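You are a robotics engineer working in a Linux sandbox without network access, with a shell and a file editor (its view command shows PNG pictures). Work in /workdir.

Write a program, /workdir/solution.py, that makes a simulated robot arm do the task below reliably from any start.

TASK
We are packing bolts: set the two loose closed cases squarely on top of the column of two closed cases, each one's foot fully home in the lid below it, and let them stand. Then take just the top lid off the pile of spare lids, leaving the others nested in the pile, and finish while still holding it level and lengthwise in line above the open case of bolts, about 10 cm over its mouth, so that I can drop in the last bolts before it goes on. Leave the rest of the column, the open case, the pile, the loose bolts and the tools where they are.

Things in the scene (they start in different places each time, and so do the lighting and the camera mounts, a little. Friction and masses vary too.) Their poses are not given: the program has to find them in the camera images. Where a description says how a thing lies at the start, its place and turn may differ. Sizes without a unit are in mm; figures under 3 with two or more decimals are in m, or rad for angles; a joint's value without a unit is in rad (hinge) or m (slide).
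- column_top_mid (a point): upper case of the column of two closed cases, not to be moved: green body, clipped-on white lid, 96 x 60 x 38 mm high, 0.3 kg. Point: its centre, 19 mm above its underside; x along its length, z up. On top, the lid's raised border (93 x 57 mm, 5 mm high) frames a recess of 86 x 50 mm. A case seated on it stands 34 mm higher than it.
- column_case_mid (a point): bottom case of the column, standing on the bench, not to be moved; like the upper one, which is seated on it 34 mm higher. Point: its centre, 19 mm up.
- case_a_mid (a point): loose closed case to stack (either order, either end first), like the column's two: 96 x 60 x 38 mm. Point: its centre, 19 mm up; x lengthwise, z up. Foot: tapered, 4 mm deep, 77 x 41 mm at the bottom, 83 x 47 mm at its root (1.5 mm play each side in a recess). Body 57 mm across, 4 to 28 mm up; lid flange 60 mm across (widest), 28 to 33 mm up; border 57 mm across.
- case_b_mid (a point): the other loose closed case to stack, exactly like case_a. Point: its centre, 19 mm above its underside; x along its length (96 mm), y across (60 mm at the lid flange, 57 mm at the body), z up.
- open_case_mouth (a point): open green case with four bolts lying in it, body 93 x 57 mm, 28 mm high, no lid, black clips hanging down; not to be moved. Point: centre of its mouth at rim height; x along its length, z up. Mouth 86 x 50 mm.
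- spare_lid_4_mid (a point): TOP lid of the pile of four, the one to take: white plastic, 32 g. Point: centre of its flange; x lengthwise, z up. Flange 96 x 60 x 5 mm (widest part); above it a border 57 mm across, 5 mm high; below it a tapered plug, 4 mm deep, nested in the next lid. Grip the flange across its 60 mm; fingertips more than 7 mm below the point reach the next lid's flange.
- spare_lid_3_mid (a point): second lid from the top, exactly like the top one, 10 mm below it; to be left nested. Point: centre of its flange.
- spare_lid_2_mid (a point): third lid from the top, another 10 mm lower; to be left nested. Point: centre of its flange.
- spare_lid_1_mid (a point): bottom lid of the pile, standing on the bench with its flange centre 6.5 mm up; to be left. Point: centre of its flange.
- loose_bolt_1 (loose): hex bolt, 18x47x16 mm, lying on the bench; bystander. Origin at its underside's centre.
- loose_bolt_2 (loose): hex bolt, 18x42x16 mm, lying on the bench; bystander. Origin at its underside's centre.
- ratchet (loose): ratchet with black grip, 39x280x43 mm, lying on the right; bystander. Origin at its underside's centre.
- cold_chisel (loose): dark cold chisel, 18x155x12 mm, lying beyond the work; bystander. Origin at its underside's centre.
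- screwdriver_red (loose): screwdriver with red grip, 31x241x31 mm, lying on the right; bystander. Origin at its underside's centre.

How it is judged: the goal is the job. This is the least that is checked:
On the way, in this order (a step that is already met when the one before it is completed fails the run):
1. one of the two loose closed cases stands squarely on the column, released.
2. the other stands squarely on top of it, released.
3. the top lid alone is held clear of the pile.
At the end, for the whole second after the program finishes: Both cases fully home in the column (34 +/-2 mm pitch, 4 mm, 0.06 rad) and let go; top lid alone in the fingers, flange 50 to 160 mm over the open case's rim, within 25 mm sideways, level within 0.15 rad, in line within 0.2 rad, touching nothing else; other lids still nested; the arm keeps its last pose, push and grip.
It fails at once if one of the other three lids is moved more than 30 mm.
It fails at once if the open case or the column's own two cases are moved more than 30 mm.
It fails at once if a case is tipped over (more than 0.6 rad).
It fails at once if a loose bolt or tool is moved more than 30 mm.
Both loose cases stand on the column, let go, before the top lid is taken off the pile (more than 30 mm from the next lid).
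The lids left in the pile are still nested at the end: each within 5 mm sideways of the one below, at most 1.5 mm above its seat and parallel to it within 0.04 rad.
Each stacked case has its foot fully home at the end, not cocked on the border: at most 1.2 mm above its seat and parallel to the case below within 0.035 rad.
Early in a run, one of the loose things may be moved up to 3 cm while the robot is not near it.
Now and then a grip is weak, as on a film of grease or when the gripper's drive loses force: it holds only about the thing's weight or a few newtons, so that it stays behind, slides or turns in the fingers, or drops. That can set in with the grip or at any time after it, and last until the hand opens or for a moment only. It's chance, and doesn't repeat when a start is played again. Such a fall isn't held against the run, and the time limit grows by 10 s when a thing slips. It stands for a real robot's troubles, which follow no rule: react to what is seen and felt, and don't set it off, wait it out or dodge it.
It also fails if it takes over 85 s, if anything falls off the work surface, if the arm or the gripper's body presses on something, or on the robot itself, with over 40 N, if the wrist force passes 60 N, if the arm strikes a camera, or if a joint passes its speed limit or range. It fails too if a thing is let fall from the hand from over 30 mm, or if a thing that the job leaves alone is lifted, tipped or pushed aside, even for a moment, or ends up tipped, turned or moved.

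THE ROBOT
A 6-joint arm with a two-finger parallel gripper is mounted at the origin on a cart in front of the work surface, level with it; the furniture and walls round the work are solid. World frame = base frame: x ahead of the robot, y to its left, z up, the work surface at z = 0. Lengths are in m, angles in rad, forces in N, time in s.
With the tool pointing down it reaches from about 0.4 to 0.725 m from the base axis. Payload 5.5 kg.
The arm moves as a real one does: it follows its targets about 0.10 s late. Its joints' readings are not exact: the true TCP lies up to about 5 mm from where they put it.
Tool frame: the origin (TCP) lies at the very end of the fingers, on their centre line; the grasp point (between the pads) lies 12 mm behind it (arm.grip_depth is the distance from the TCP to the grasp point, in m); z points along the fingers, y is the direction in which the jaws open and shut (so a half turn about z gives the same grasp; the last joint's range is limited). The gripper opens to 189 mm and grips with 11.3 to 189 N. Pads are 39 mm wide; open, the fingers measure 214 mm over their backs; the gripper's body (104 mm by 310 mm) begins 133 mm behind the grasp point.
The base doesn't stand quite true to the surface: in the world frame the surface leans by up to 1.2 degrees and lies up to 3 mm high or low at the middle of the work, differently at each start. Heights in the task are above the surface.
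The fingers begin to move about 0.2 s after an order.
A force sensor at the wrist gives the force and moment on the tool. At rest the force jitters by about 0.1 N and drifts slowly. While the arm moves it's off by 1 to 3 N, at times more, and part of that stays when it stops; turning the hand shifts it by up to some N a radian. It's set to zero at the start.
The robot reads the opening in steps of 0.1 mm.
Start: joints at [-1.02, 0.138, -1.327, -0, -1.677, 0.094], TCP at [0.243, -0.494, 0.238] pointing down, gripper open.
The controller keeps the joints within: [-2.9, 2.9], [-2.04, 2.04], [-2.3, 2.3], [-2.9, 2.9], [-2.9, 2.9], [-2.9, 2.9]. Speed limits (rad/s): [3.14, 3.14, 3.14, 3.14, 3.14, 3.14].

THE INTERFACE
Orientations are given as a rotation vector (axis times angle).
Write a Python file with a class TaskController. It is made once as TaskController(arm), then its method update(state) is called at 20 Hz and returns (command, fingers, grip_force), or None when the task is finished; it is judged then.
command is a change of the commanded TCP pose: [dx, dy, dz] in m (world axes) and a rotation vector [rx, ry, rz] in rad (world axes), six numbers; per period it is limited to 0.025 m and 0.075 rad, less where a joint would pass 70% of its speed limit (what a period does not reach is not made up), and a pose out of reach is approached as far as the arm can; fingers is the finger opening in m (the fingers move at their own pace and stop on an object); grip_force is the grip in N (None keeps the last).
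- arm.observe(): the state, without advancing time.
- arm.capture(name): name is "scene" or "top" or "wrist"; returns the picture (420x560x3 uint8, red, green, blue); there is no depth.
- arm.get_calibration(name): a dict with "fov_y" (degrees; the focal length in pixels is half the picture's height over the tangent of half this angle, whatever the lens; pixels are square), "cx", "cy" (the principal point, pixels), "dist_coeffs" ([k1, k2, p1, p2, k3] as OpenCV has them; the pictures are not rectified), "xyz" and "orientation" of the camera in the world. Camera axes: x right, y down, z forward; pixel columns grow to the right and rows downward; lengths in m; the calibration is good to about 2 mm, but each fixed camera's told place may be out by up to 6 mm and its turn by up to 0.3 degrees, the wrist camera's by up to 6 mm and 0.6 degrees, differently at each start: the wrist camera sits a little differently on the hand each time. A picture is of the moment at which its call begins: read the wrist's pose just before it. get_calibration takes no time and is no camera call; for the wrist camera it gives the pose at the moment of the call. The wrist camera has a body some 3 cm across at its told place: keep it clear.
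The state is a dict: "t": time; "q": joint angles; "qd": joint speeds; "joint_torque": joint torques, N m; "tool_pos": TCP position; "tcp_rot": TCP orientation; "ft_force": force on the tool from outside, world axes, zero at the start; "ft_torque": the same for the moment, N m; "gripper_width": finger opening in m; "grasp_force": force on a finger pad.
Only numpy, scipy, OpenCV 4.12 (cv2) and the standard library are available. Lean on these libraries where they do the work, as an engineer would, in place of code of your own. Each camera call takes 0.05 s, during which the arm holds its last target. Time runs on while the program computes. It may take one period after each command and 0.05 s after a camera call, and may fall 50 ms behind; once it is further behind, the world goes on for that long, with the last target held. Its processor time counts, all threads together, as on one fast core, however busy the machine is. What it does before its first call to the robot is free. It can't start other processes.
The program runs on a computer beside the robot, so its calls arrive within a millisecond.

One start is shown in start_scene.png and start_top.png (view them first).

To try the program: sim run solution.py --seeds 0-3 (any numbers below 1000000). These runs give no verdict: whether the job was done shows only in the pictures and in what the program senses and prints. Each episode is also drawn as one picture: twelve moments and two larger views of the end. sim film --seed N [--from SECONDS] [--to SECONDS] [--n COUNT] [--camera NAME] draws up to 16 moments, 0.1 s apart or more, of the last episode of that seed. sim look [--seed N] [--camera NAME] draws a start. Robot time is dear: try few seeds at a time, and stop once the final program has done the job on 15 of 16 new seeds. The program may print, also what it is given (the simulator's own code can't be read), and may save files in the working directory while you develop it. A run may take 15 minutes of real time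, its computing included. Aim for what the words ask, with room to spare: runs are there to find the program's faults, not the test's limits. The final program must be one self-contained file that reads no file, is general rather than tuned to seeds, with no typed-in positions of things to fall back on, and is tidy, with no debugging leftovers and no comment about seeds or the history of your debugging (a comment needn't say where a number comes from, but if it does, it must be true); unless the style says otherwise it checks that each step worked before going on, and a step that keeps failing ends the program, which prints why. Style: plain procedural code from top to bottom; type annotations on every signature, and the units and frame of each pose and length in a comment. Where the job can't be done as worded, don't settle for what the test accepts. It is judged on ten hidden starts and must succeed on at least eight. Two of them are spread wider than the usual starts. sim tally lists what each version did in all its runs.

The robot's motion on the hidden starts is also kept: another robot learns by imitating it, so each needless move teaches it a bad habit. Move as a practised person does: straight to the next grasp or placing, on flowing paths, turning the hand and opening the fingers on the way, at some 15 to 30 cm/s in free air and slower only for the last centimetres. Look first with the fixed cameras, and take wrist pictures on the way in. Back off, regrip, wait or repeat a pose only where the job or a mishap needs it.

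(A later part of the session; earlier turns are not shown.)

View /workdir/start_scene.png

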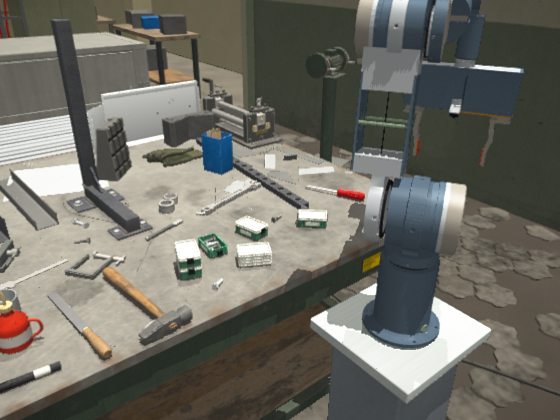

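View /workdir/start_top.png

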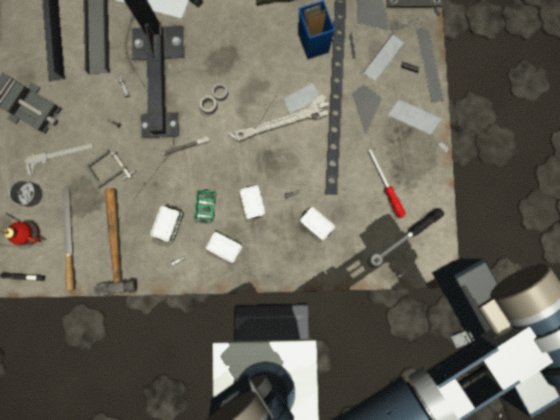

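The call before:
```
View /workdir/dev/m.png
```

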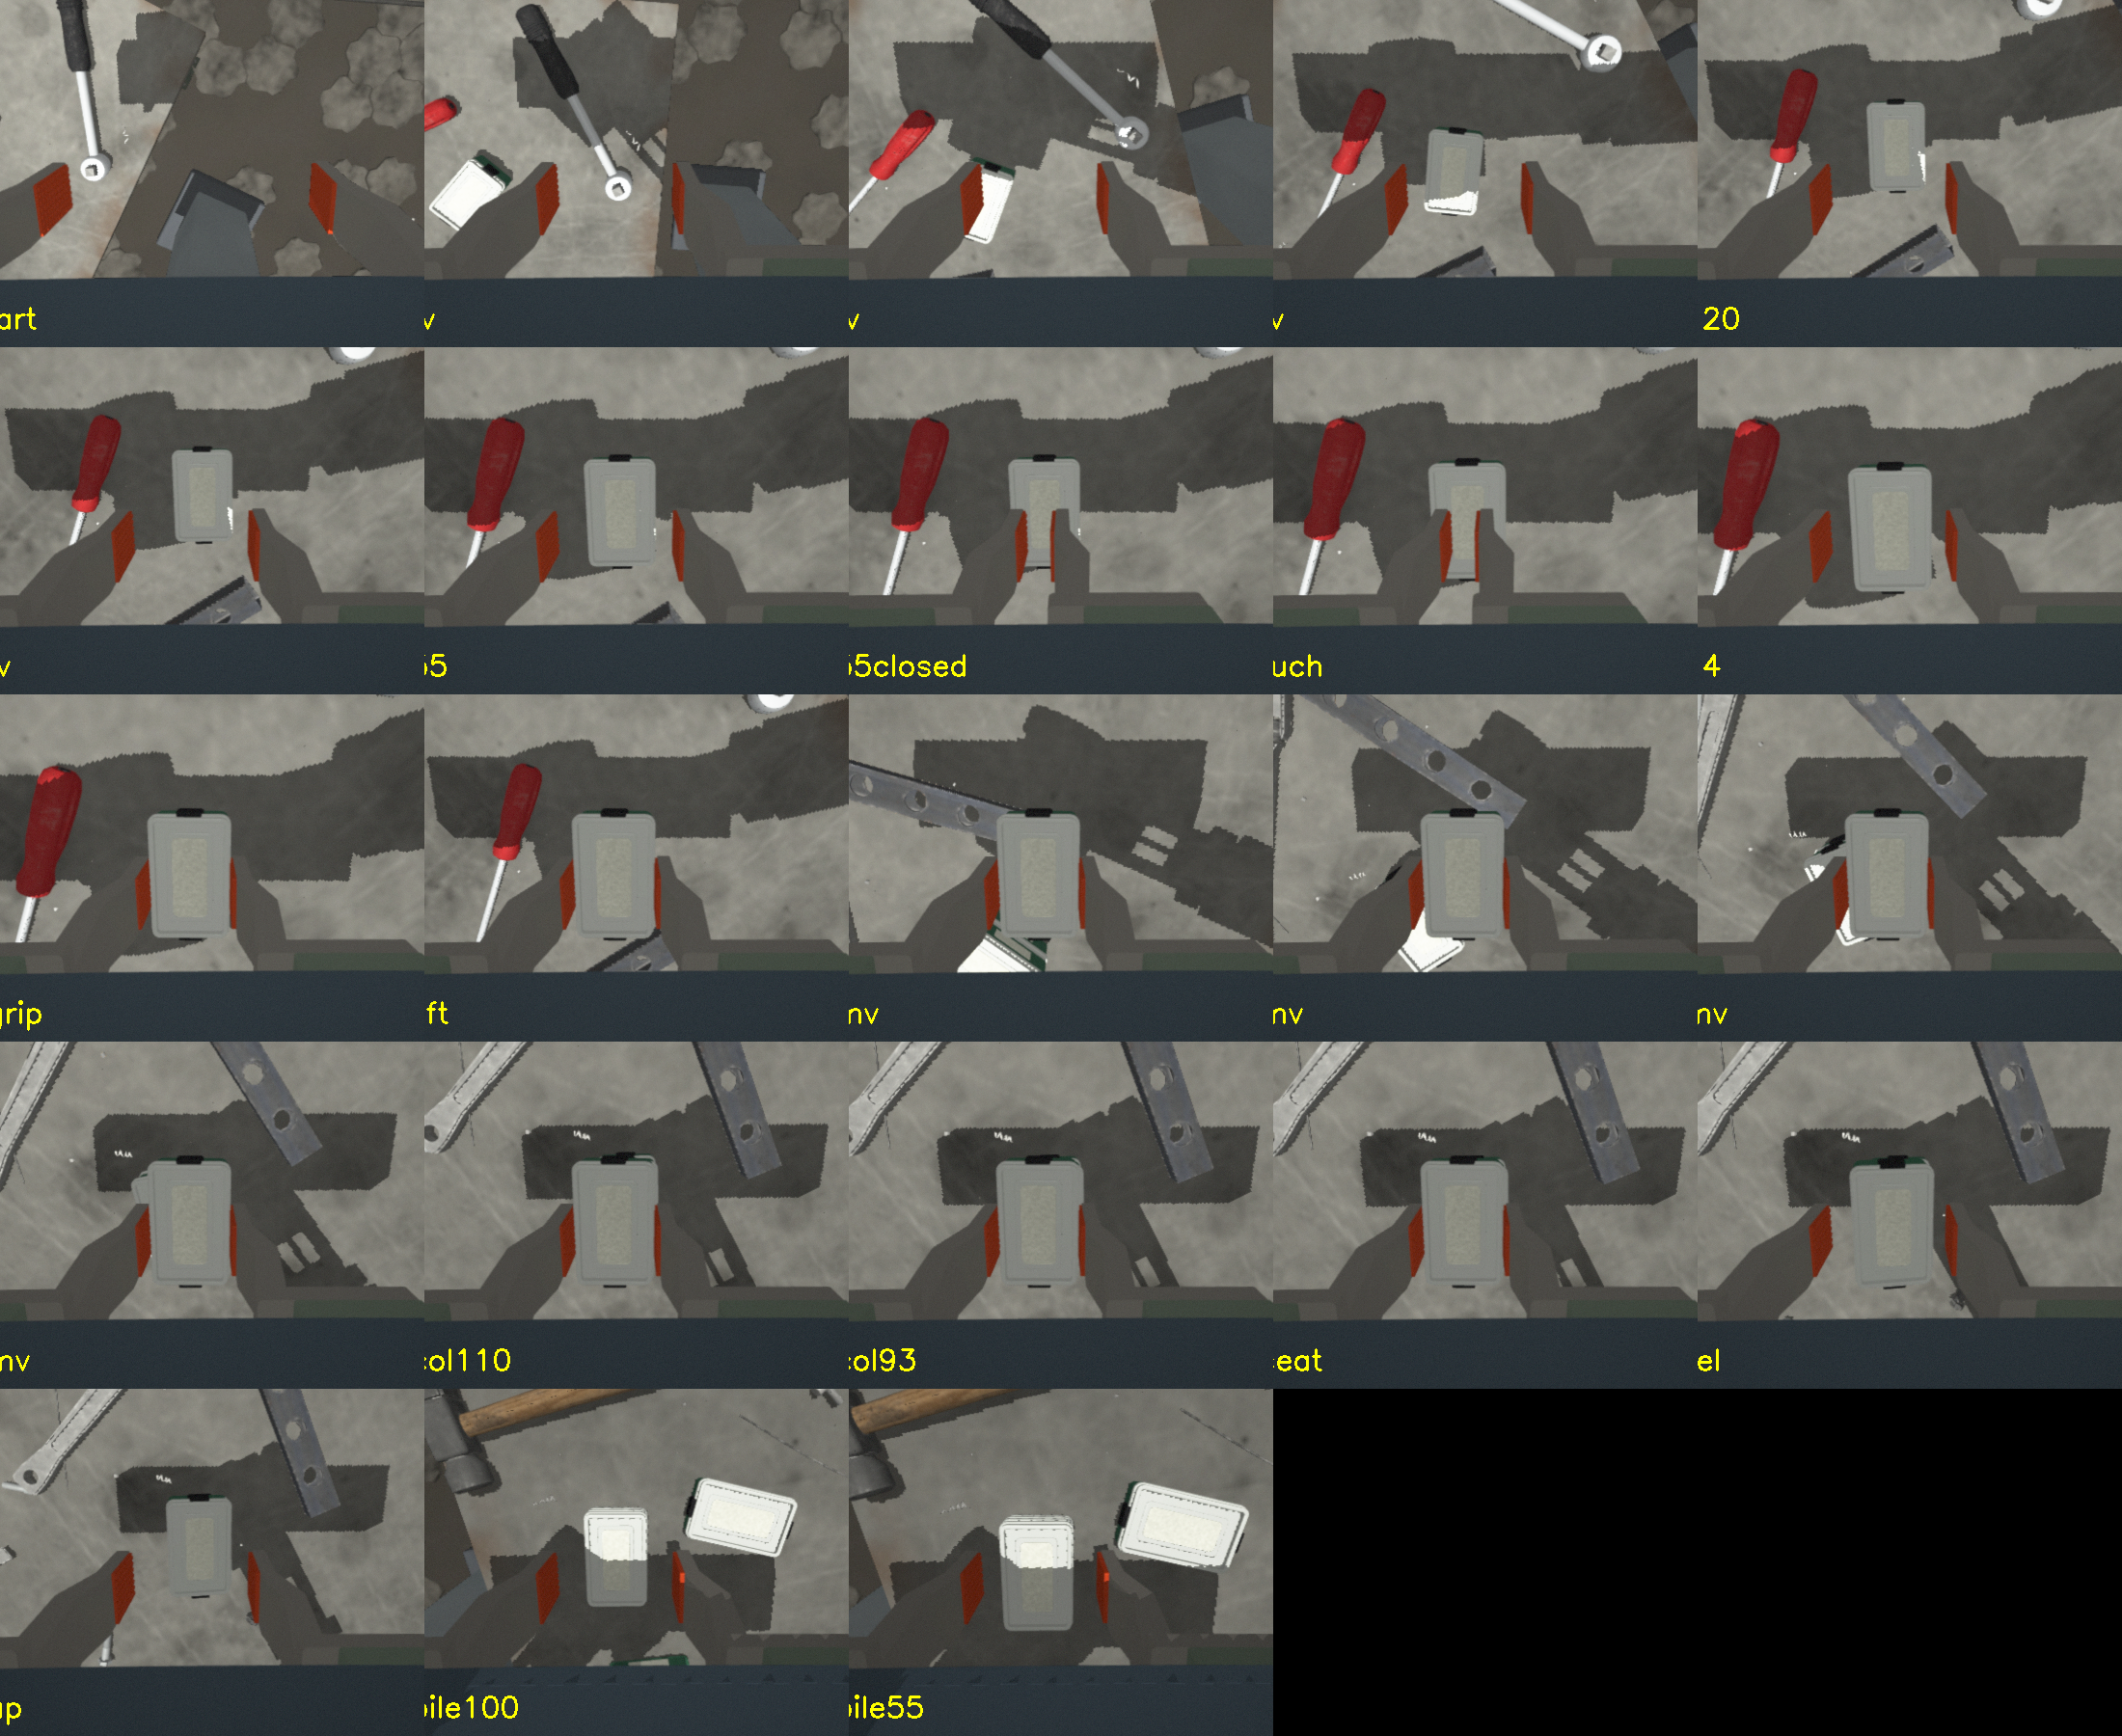

